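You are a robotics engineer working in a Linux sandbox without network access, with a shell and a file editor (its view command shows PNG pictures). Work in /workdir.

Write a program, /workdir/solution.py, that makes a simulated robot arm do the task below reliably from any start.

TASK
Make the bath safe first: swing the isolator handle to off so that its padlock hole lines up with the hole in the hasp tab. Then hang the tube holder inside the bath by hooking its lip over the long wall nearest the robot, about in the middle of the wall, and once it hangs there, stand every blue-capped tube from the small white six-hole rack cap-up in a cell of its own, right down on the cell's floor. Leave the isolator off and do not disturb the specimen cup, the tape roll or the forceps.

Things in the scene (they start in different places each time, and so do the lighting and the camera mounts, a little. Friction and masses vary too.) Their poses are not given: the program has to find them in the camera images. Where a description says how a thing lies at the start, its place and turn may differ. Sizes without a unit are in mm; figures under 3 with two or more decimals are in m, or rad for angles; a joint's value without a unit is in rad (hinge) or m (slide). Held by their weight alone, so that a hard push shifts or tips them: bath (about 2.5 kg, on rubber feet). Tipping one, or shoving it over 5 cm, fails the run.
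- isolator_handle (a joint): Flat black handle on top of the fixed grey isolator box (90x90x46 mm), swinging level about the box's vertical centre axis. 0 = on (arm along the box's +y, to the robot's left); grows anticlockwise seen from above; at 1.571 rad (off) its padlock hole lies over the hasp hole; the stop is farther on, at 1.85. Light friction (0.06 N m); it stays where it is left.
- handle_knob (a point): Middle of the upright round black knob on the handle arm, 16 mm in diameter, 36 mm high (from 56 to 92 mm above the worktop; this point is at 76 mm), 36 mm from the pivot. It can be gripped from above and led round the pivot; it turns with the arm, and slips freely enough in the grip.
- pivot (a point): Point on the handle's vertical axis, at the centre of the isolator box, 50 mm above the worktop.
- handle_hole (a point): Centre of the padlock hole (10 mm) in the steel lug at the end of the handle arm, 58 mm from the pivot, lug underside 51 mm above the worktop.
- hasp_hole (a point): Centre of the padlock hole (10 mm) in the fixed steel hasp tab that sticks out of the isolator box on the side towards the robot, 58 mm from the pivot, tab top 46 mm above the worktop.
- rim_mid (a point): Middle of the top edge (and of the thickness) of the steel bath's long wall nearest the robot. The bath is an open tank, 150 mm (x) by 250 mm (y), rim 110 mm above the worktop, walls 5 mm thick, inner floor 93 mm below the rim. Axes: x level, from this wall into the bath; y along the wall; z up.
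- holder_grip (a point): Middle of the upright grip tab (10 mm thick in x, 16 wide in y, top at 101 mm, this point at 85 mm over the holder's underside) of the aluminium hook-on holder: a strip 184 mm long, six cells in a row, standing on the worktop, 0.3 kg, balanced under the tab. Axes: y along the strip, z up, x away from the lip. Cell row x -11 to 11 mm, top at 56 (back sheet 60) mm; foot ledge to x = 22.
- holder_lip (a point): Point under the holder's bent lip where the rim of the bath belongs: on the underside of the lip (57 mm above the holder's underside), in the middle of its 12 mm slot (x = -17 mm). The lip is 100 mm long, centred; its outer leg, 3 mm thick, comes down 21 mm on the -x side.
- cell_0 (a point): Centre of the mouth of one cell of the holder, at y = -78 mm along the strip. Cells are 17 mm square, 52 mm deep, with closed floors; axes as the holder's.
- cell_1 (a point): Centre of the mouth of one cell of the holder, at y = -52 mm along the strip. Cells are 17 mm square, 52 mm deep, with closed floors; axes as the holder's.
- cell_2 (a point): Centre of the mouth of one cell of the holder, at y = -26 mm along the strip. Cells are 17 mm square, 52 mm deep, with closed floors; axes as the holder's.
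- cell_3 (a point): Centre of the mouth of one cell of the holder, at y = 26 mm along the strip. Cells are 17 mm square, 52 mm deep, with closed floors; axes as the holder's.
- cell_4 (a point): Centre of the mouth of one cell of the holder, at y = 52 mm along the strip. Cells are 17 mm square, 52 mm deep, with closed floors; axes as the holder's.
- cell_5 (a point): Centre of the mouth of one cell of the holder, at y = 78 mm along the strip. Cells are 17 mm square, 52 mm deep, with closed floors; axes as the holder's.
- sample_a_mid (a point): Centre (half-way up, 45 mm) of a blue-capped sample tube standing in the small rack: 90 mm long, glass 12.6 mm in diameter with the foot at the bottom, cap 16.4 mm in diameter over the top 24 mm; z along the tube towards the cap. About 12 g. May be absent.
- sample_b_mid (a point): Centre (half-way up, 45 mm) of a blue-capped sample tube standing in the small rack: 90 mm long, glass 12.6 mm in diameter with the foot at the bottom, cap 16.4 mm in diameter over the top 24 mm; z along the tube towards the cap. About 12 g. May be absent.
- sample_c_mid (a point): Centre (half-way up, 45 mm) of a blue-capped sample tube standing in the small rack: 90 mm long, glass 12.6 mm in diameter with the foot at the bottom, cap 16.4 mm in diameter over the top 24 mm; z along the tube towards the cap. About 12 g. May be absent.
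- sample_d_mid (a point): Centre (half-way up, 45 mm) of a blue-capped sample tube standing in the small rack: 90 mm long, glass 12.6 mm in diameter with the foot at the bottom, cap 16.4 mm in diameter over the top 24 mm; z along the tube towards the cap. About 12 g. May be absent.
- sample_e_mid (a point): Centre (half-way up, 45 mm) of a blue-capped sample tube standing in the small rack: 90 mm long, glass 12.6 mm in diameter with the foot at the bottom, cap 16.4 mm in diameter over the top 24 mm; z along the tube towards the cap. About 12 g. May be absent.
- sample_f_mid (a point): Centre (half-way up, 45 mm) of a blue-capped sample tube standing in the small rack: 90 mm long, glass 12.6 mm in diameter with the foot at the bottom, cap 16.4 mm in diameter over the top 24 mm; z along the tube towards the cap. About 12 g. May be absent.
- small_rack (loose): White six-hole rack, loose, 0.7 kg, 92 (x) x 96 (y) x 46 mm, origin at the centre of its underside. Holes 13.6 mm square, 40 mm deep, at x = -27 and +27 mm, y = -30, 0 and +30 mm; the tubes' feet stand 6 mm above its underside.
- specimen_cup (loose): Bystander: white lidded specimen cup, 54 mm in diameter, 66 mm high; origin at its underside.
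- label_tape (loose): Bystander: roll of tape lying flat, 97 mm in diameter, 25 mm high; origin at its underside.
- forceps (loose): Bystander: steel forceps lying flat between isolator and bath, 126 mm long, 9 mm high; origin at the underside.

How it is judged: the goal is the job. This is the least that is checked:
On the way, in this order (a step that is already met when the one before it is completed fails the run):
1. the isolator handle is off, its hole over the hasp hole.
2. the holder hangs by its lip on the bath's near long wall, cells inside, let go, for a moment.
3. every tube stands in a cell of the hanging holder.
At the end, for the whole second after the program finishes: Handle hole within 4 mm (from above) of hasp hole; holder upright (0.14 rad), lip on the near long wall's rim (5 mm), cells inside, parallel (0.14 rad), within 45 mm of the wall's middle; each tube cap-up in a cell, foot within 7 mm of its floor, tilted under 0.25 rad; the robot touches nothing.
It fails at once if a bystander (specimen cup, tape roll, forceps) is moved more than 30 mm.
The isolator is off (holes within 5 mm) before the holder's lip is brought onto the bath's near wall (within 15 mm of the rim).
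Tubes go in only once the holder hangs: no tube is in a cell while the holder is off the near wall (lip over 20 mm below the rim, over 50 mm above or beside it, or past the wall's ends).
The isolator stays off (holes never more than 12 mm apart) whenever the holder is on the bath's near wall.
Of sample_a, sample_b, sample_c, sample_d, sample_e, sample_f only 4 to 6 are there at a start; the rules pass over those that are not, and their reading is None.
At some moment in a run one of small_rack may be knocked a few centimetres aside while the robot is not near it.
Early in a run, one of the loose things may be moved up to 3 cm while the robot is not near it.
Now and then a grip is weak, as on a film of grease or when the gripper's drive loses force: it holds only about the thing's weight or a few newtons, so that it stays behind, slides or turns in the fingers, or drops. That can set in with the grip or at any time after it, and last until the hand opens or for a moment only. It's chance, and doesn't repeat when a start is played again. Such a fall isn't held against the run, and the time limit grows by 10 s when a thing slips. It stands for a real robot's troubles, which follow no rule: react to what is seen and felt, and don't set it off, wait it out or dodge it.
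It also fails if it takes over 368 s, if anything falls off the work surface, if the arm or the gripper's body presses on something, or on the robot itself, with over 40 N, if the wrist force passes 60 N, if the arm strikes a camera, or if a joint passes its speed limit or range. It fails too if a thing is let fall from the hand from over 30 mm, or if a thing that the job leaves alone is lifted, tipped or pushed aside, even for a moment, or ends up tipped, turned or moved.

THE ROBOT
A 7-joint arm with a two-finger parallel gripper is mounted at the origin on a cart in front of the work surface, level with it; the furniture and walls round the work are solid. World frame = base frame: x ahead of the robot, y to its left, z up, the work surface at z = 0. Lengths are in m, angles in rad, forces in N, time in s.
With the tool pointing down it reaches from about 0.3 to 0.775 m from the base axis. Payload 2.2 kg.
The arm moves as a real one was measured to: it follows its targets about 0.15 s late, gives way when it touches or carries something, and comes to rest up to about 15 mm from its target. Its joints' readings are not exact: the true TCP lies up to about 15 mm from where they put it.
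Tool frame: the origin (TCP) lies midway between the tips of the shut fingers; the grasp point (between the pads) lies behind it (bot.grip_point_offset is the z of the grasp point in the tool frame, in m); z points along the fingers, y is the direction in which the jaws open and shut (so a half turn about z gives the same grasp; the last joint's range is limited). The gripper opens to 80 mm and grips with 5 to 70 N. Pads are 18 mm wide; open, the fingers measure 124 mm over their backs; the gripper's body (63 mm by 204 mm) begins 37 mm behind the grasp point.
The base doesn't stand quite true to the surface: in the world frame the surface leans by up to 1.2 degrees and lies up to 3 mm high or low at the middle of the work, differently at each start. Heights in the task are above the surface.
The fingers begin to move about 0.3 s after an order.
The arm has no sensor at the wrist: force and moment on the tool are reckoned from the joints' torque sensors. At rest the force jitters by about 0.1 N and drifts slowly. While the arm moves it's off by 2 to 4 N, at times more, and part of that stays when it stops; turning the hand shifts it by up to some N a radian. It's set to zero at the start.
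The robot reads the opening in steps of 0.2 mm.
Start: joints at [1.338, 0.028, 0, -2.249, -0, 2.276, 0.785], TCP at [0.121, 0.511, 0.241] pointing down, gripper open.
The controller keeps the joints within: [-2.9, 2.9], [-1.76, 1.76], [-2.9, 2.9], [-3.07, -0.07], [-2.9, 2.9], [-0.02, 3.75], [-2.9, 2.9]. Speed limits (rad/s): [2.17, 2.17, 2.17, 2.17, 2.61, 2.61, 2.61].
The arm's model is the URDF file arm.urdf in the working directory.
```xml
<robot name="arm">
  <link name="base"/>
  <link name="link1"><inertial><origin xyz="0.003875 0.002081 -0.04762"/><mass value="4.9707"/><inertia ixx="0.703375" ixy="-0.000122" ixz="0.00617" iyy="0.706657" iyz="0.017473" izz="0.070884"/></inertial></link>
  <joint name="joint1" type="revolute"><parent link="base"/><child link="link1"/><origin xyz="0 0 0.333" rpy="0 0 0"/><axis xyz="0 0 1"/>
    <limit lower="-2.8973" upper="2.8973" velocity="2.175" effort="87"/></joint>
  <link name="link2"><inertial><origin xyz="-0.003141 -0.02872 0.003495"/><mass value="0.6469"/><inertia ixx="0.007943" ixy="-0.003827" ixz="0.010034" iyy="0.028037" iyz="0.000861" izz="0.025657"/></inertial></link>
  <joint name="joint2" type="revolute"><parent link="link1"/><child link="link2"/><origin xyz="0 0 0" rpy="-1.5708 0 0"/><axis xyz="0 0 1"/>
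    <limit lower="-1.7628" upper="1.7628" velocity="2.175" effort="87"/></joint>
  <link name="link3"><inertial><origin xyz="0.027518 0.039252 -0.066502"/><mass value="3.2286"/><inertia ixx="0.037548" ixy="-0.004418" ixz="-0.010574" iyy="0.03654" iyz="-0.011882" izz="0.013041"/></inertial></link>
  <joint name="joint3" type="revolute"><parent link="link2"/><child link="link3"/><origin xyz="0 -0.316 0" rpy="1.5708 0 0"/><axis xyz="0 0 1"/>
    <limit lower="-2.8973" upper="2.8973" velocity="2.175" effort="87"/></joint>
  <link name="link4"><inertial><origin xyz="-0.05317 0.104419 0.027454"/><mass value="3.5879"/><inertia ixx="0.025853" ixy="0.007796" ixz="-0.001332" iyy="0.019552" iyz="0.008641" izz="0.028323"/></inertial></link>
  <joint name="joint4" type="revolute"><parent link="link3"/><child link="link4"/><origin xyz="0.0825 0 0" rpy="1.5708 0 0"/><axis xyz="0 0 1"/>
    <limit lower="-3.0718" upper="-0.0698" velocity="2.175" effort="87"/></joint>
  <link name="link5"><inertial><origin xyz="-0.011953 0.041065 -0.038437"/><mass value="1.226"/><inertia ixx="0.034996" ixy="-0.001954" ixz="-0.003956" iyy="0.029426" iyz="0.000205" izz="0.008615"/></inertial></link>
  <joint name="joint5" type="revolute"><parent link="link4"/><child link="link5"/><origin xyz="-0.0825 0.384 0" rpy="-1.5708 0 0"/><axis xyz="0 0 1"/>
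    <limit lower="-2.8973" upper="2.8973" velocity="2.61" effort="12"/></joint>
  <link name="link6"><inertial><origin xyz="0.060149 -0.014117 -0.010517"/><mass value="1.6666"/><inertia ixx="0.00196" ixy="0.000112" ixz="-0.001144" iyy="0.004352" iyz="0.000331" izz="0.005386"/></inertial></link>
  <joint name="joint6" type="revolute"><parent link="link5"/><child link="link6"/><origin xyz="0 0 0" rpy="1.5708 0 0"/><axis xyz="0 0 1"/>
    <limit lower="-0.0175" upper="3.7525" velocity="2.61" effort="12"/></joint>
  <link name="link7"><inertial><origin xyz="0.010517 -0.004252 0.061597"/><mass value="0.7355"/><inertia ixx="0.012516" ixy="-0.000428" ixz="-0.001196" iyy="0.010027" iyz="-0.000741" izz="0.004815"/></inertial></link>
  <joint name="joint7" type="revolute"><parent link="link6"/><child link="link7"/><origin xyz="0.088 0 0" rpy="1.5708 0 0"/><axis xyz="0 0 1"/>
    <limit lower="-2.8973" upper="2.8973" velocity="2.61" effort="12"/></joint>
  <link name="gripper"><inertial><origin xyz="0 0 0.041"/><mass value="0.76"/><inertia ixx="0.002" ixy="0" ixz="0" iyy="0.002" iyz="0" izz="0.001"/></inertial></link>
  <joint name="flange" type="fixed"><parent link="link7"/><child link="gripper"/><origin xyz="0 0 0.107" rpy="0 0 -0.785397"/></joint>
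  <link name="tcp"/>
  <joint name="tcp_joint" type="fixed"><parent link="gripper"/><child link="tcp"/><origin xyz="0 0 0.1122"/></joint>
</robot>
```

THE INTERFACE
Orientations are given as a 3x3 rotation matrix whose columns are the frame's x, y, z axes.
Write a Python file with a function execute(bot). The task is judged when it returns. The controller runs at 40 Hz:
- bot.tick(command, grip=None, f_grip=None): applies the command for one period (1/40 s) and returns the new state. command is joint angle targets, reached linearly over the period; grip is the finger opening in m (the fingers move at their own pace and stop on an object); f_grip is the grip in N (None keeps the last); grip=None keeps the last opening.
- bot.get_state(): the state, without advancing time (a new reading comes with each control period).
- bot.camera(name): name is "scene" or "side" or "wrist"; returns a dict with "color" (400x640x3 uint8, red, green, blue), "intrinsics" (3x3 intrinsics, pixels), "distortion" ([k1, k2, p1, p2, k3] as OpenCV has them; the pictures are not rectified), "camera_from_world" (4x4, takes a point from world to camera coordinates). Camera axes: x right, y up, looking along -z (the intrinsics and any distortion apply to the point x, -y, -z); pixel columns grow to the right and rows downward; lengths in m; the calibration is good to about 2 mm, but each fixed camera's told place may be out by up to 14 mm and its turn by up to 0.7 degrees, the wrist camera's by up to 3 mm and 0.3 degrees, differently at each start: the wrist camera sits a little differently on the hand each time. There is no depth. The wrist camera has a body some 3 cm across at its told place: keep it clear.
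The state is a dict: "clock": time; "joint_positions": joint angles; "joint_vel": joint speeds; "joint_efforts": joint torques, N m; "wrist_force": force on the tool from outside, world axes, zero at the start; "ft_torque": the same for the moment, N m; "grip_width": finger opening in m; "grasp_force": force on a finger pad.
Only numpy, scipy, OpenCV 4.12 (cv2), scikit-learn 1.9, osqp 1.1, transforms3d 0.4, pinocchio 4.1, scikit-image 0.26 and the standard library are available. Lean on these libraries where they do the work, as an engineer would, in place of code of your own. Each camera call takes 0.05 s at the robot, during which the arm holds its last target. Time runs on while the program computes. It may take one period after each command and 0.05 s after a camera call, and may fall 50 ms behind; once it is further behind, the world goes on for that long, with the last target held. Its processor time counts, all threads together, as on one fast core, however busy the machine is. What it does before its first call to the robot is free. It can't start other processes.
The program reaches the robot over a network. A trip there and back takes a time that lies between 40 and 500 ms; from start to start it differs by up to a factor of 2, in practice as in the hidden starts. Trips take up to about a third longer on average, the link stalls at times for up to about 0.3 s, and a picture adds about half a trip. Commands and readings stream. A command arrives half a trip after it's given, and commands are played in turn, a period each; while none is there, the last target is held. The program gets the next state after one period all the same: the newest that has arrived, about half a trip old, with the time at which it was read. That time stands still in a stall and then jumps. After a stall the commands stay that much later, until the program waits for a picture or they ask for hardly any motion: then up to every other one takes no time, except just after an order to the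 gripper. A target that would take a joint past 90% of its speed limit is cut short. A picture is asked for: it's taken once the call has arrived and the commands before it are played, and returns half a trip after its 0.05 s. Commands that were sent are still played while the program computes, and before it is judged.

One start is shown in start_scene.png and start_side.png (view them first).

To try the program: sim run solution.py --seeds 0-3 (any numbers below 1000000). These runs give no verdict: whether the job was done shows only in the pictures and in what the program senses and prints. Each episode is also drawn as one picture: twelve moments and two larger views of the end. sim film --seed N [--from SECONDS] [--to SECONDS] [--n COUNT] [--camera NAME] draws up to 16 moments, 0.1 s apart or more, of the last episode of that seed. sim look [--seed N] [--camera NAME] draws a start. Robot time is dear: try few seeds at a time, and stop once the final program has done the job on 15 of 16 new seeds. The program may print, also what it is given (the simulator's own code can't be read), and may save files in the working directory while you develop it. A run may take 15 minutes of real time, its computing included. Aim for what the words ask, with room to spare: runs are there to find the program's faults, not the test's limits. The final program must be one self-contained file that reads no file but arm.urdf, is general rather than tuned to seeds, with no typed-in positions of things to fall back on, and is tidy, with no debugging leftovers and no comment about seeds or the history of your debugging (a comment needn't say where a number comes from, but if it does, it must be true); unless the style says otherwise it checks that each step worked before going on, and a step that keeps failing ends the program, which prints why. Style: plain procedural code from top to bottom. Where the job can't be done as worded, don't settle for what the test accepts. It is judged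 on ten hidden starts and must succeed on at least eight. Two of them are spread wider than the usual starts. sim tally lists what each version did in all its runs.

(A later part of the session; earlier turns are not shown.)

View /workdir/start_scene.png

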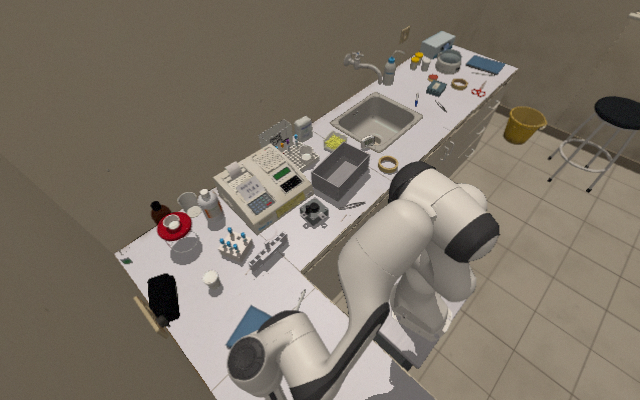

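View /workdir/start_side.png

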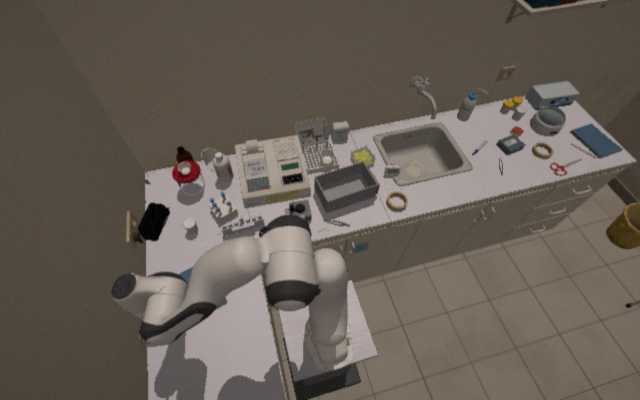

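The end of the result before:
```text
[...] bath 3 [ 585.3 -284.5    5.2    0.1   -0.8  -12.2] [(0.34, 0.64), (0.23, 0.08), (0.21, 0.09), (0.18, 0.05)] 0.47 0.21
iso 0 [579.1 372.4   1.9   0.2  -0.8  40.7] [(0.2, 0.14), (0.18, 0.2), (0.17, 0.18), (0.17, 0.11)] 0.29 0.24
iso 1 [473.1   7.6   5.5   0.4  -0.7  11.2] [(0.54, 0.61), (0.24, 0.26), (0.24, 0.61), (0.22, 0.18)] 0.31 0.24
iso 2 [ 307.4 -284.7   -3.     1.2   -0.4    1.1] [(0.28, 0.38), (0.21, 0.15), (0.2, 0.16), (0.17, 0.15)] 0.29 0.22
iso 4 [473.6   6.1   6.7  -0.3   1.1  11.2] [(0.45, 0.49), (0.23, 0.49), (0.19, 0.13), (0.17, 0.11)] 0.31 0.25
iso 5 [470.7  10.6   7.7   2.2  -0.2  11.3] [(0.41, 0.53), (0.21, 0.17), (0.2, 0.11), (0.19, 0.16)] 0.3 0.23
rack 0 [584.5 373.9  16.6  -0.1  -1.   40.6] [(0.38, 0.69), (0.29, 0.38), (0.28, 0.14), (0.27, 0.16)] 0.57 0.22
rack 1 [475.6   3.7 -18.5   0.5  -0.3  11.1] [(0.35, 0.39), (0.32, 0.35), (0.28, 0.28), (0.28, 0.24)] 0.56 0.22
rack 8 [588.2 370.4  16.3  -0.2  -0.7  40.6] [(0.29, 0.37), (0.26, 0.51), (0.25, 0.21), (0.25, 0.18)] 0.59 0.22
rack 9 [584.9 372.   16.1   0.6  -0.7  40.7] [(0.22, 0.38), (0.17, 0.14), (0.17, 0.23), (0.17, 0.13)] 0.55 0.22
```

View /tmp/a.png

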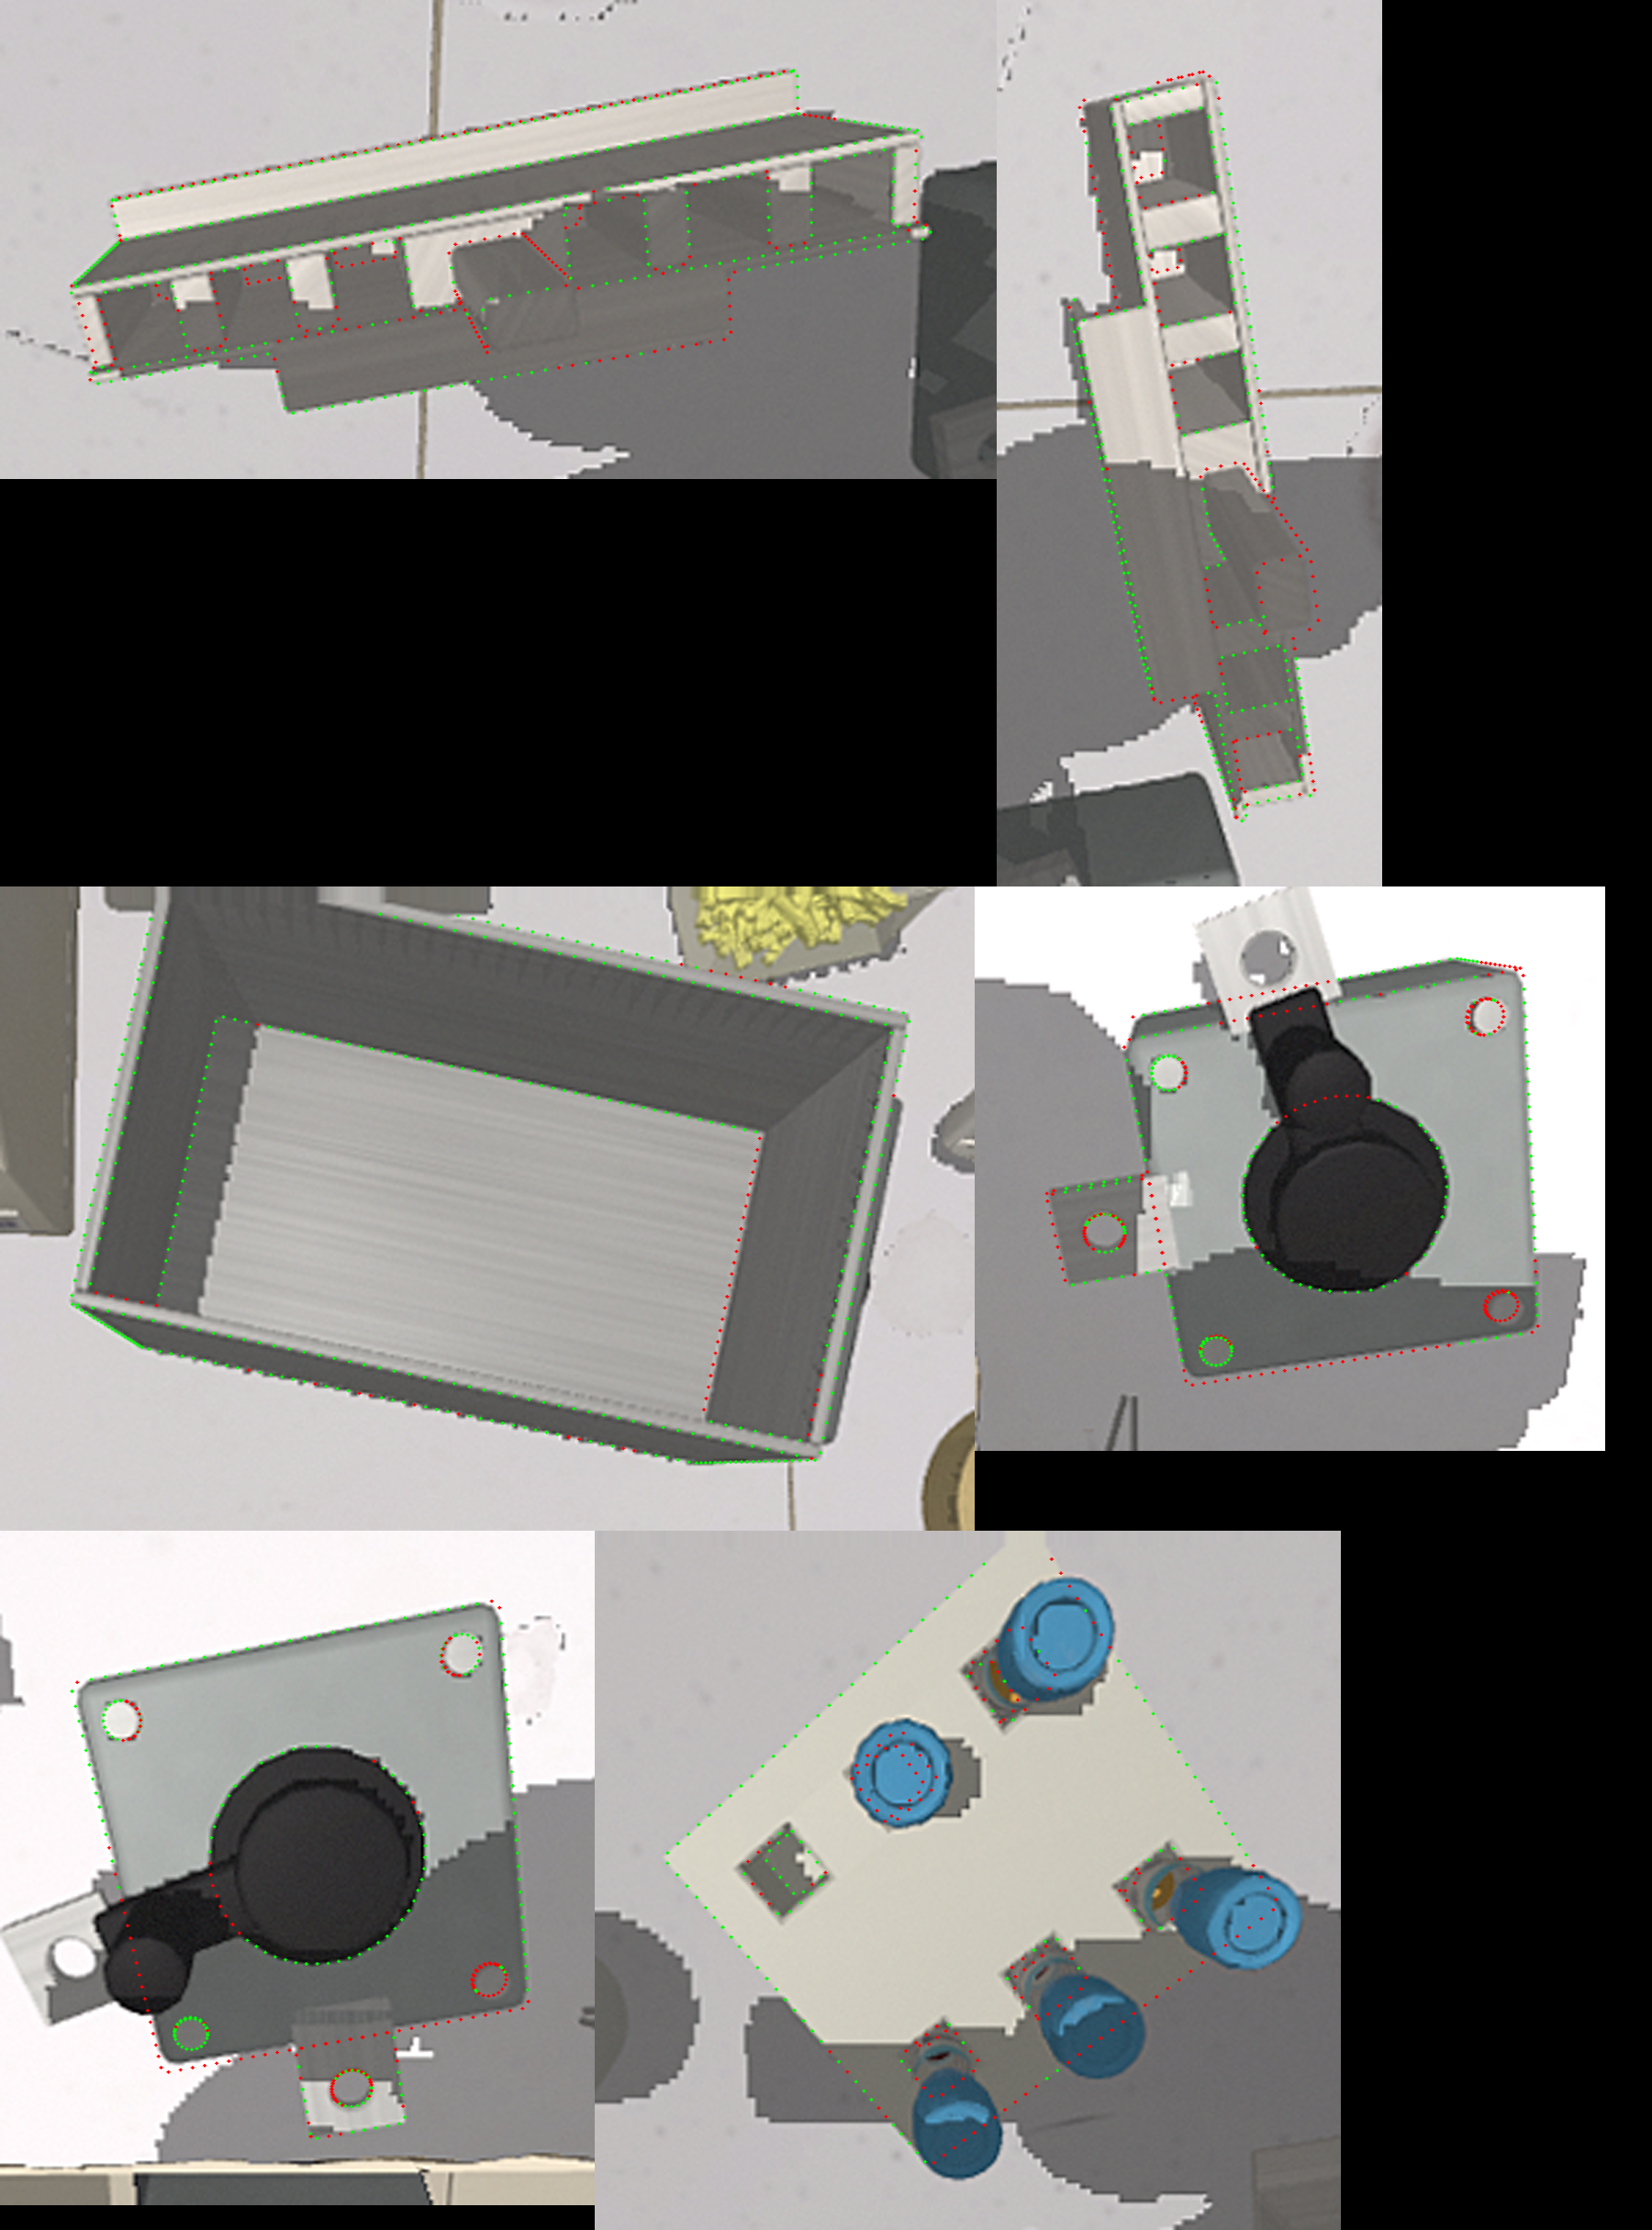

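```bash
cd /workdir; cat > /tmp/t.py <<'E'
import sys; sys.path.insert(0,'dev')
from kin import *
from plot import plot
from scipy.signal import savgol_filter as sg, lfilter
log,pics=pickle.load(open('data/p1.pkl','rb'))
C=np.array([l[0] for l in log]);g=lambda k:np.array([l[1][k] for l in log])
t=g('clock');Q=g('joint_positions');V=g('joint_vel')
Kq=np.diag([40,30,50,25,35,25,10.]);Kx=np.diag([750,750,750,15,15,15.]);Dq=np.diag([4,6,5,5,3,2,1.]);Dx=np.diag([37,37,37,2,2,2.])
FL=M.getFrameId('gripper')
J=np.array([pin.computeFrameJacobian(M,D,q,FL,pin.LOCAL_WORLD_ALIGNED).copy() for q in Q])
K=J.transpose(0,2,1)@Kx@J+Kq;Dm=J.transpose(0,2,1)@Dx@J+Dq
print(np.diff(t)[:140].round(3))
R=[]
for a,b in [(0,140),(140,244),(244,348),(348,468),(468,588),(588,708),(708,828),(828,948)]:
    tt=t[a:b];best=[]
    A=sg(V[a:b],7,2,deriv=1,delta=.025,axis=0)
    I=np.array([pin.rnea(M,D,q,v,x)-pin.computeGeneralizedGravity(M,D,q).copy() if 0 else pin.crba(M,D,q)@x for q,v,x in zip(Q[a:b],V[a:b],A)])
    t0=np.median(tt-np.arange(b-a)*.025)
    for d in np.arange(.1,.35,.005):
        Cd=np.stack([np.interp(tt-d,t0+np.arange(b-a)*.025,C[a:b,j]) for j in range(7)],1)
        tau=np.einsum('nij,nj->ni',K[a:b],Cd-Q[a:b])-np.einsum('nij,nj->ni',Dm[a:b],V[a:b])-I
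        c=0
        for j in range(7):
            for sgn in (1,-1):
                m=V[a:b,j]*sgn>.02
                if m.sum()>3:c+=((tau[m,j]-tau[m,j].mean())**2).sum()
        best.append((c,d,tau))
    c,d,tau=min(best,key=lambda x:x[0]);print(d,c);R.append(tau)
R=np.vstack(R);i=np.arange(len(R))
plot([('j%d'%(j+1),[(i,R[:,j].clip(-4,4)),(i,V[:len(R),j].clip(-.03,.03)*30)]) for j in range(7)],'/tmp/a.png')
E
python3 /tmp/t.py
```

View /tmp/a.png

```text
[0.025 0.025 0.025 0.025 0.025 0.025 0.025 0.025 0.025 0.025 0.025 0.025 0.025 0.025 0.017 0.033 0.025 0.025 0.025 0.025 0.025 0.025 0.025 0.025 0.025 0.025 0.025 0.025
 0.025 0.025 0.025 0.025 0.025 0.025 0.025 0.025 0.025 0.025 0.025 0.025 0.025 0.025 0.025 0.025 0.025 0.025 0.025 0.025 0.025 0.025 0.025 0.025 0.025 0.025 0.025 0.025
 0.025 0.017 0.033 0.017 0.033 0.025 0.025 0.025 0.025 0.025 0.025 0.025 0.025 0.025 0.025 0.025 0.025 0.025 0.025 0.025 0.025 0.025 0.025 0.025 0.025 0.025 0.025 0.025
 0.025 0.025 0.025 0.025 0.025 0.025 0.025 0.025 0.025 0.025 0.025 0.025 0.025 0.025 0.025 0.025 0.025 0.025 0.025 0.025 0.025 0.025 0.025 0.025 0.025 0.025 0.025 0.025
 0.025 0.025 0.025 0.025 0.025 0.025 0.025 0.025 0.025 0.025 0.025 0.025 0.025 0.017 0.033 0.025 0.025 0.025 0.025 0.025 0.017 0.033 0.025 0.025 0.025 0.025 0.025 0.267]
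0.1950000000000001 3.6107718328740623
0.2000000000000001 15.988987447742737
0.2000000000000001 4.7798009623678315
0.2000000000000001 2.965951696385762
0.1950000000000001 5.338470371684338
0.2550000000000001 0.6632253281977346
0.2000000000000001 2.5402024834998302
0.1950000000000001 0.43339612744785244
```

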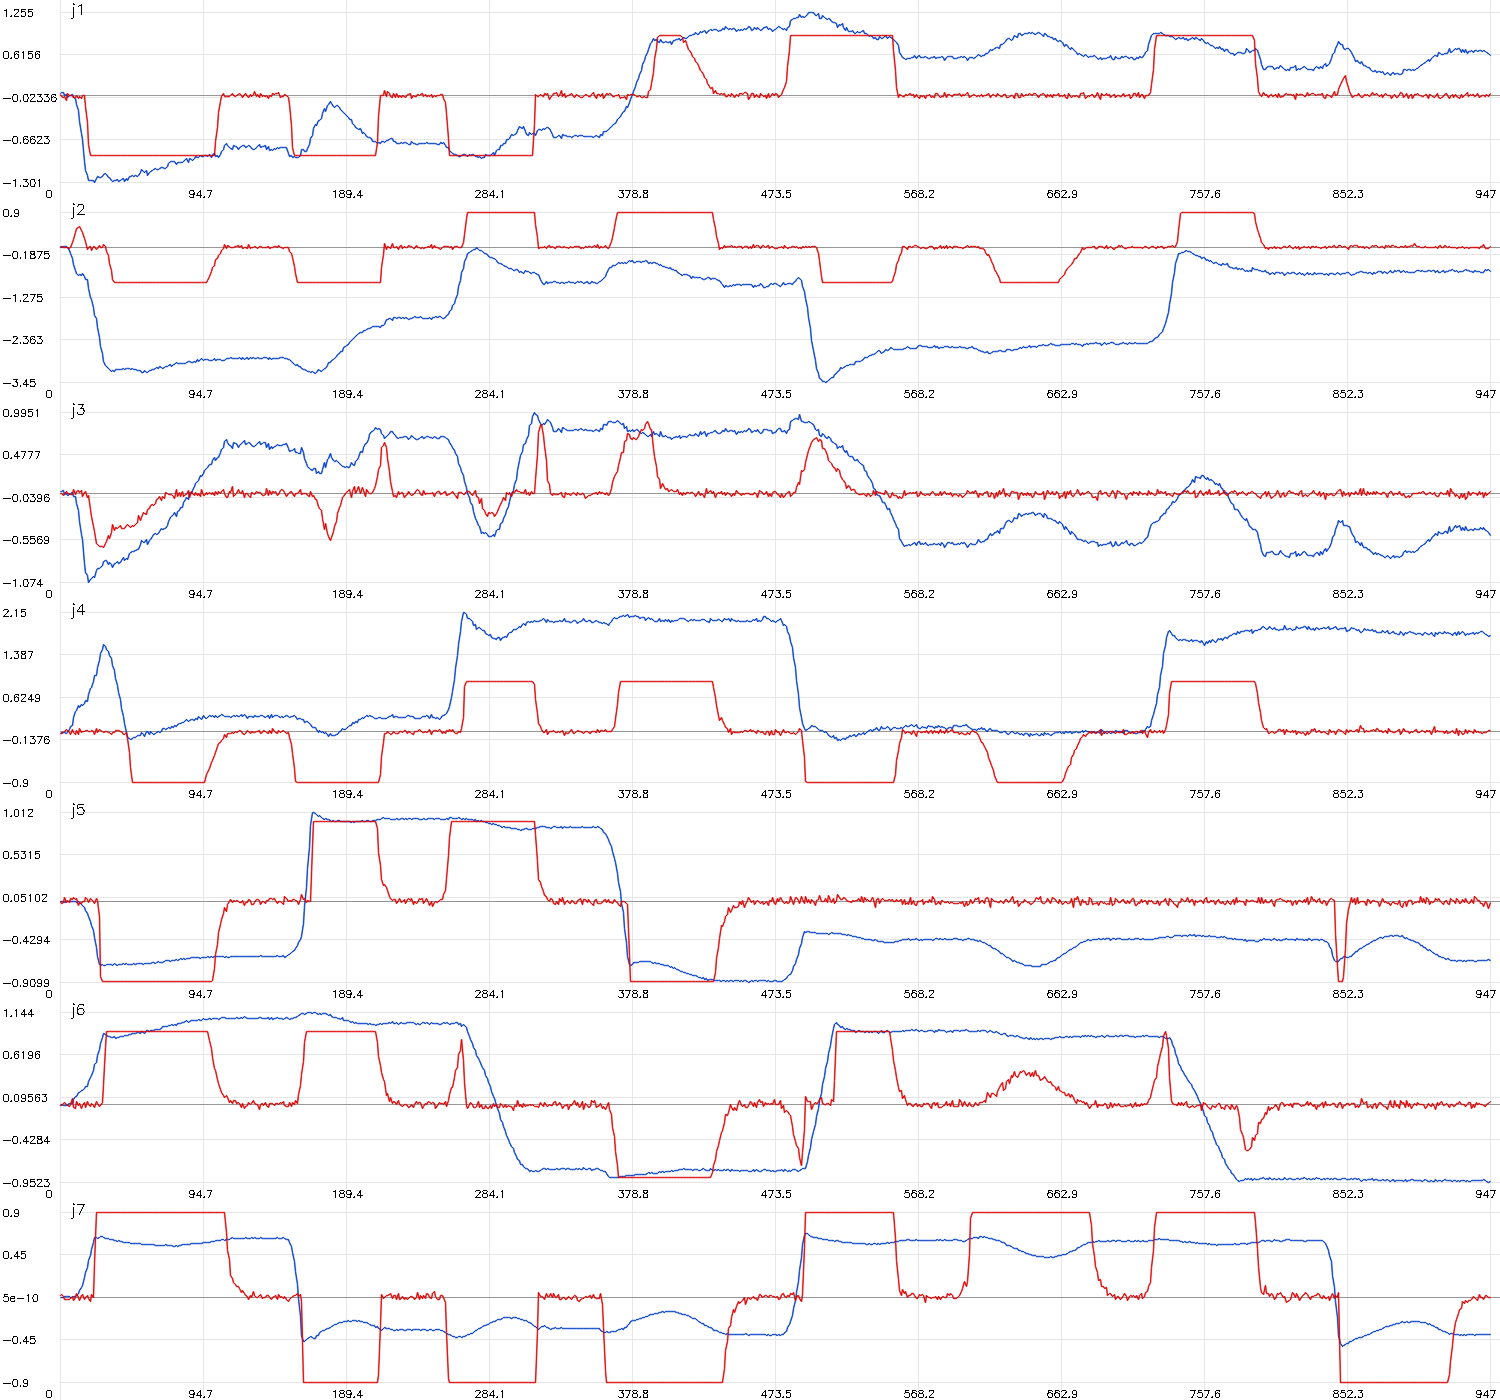

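```bash
cd /workdir; rm pics/look_*; time (for s in $(seq 6 29); do sim look --seed $s --camera scene; done) | tail -2; python3 -c "
import cv2,numpy as np,pickle,glob,re
d=pickle.load(open('data/p0.pkl','rb'))['scene']
P=d['intrinsics']@(np.diag([1,-1,-1,1.])@d['camera_from_world'])[:3]
c=.0025
H=P@np.array([[0,-c,.88],[-c,0,.65],[0,0,.04],[0,0,1]])
fs=sorted(glob.glob('pics/look_*'),key=lambda f:int(re.findall(r'\d+',f)[0]))
ims=[cv2.warpPerspective(cv2.imread(f),H,(480,240),flags=cv2.INTER_CUBIC|cv2.WARP_INVERSE_MAP) for f in fs]
cv2.imwrite('/tmp/a.png',np.vstack([np.hstack(ims[i:i+4]) for i in range(0,24,4)]))"
```

View /tmp/a.png

```text
picture: /workdir/pics/look_31.png
picture: /workdir/pics/look_32.png

real	1m52.051s
user	0m0.935s
sys	0m0.298s
```

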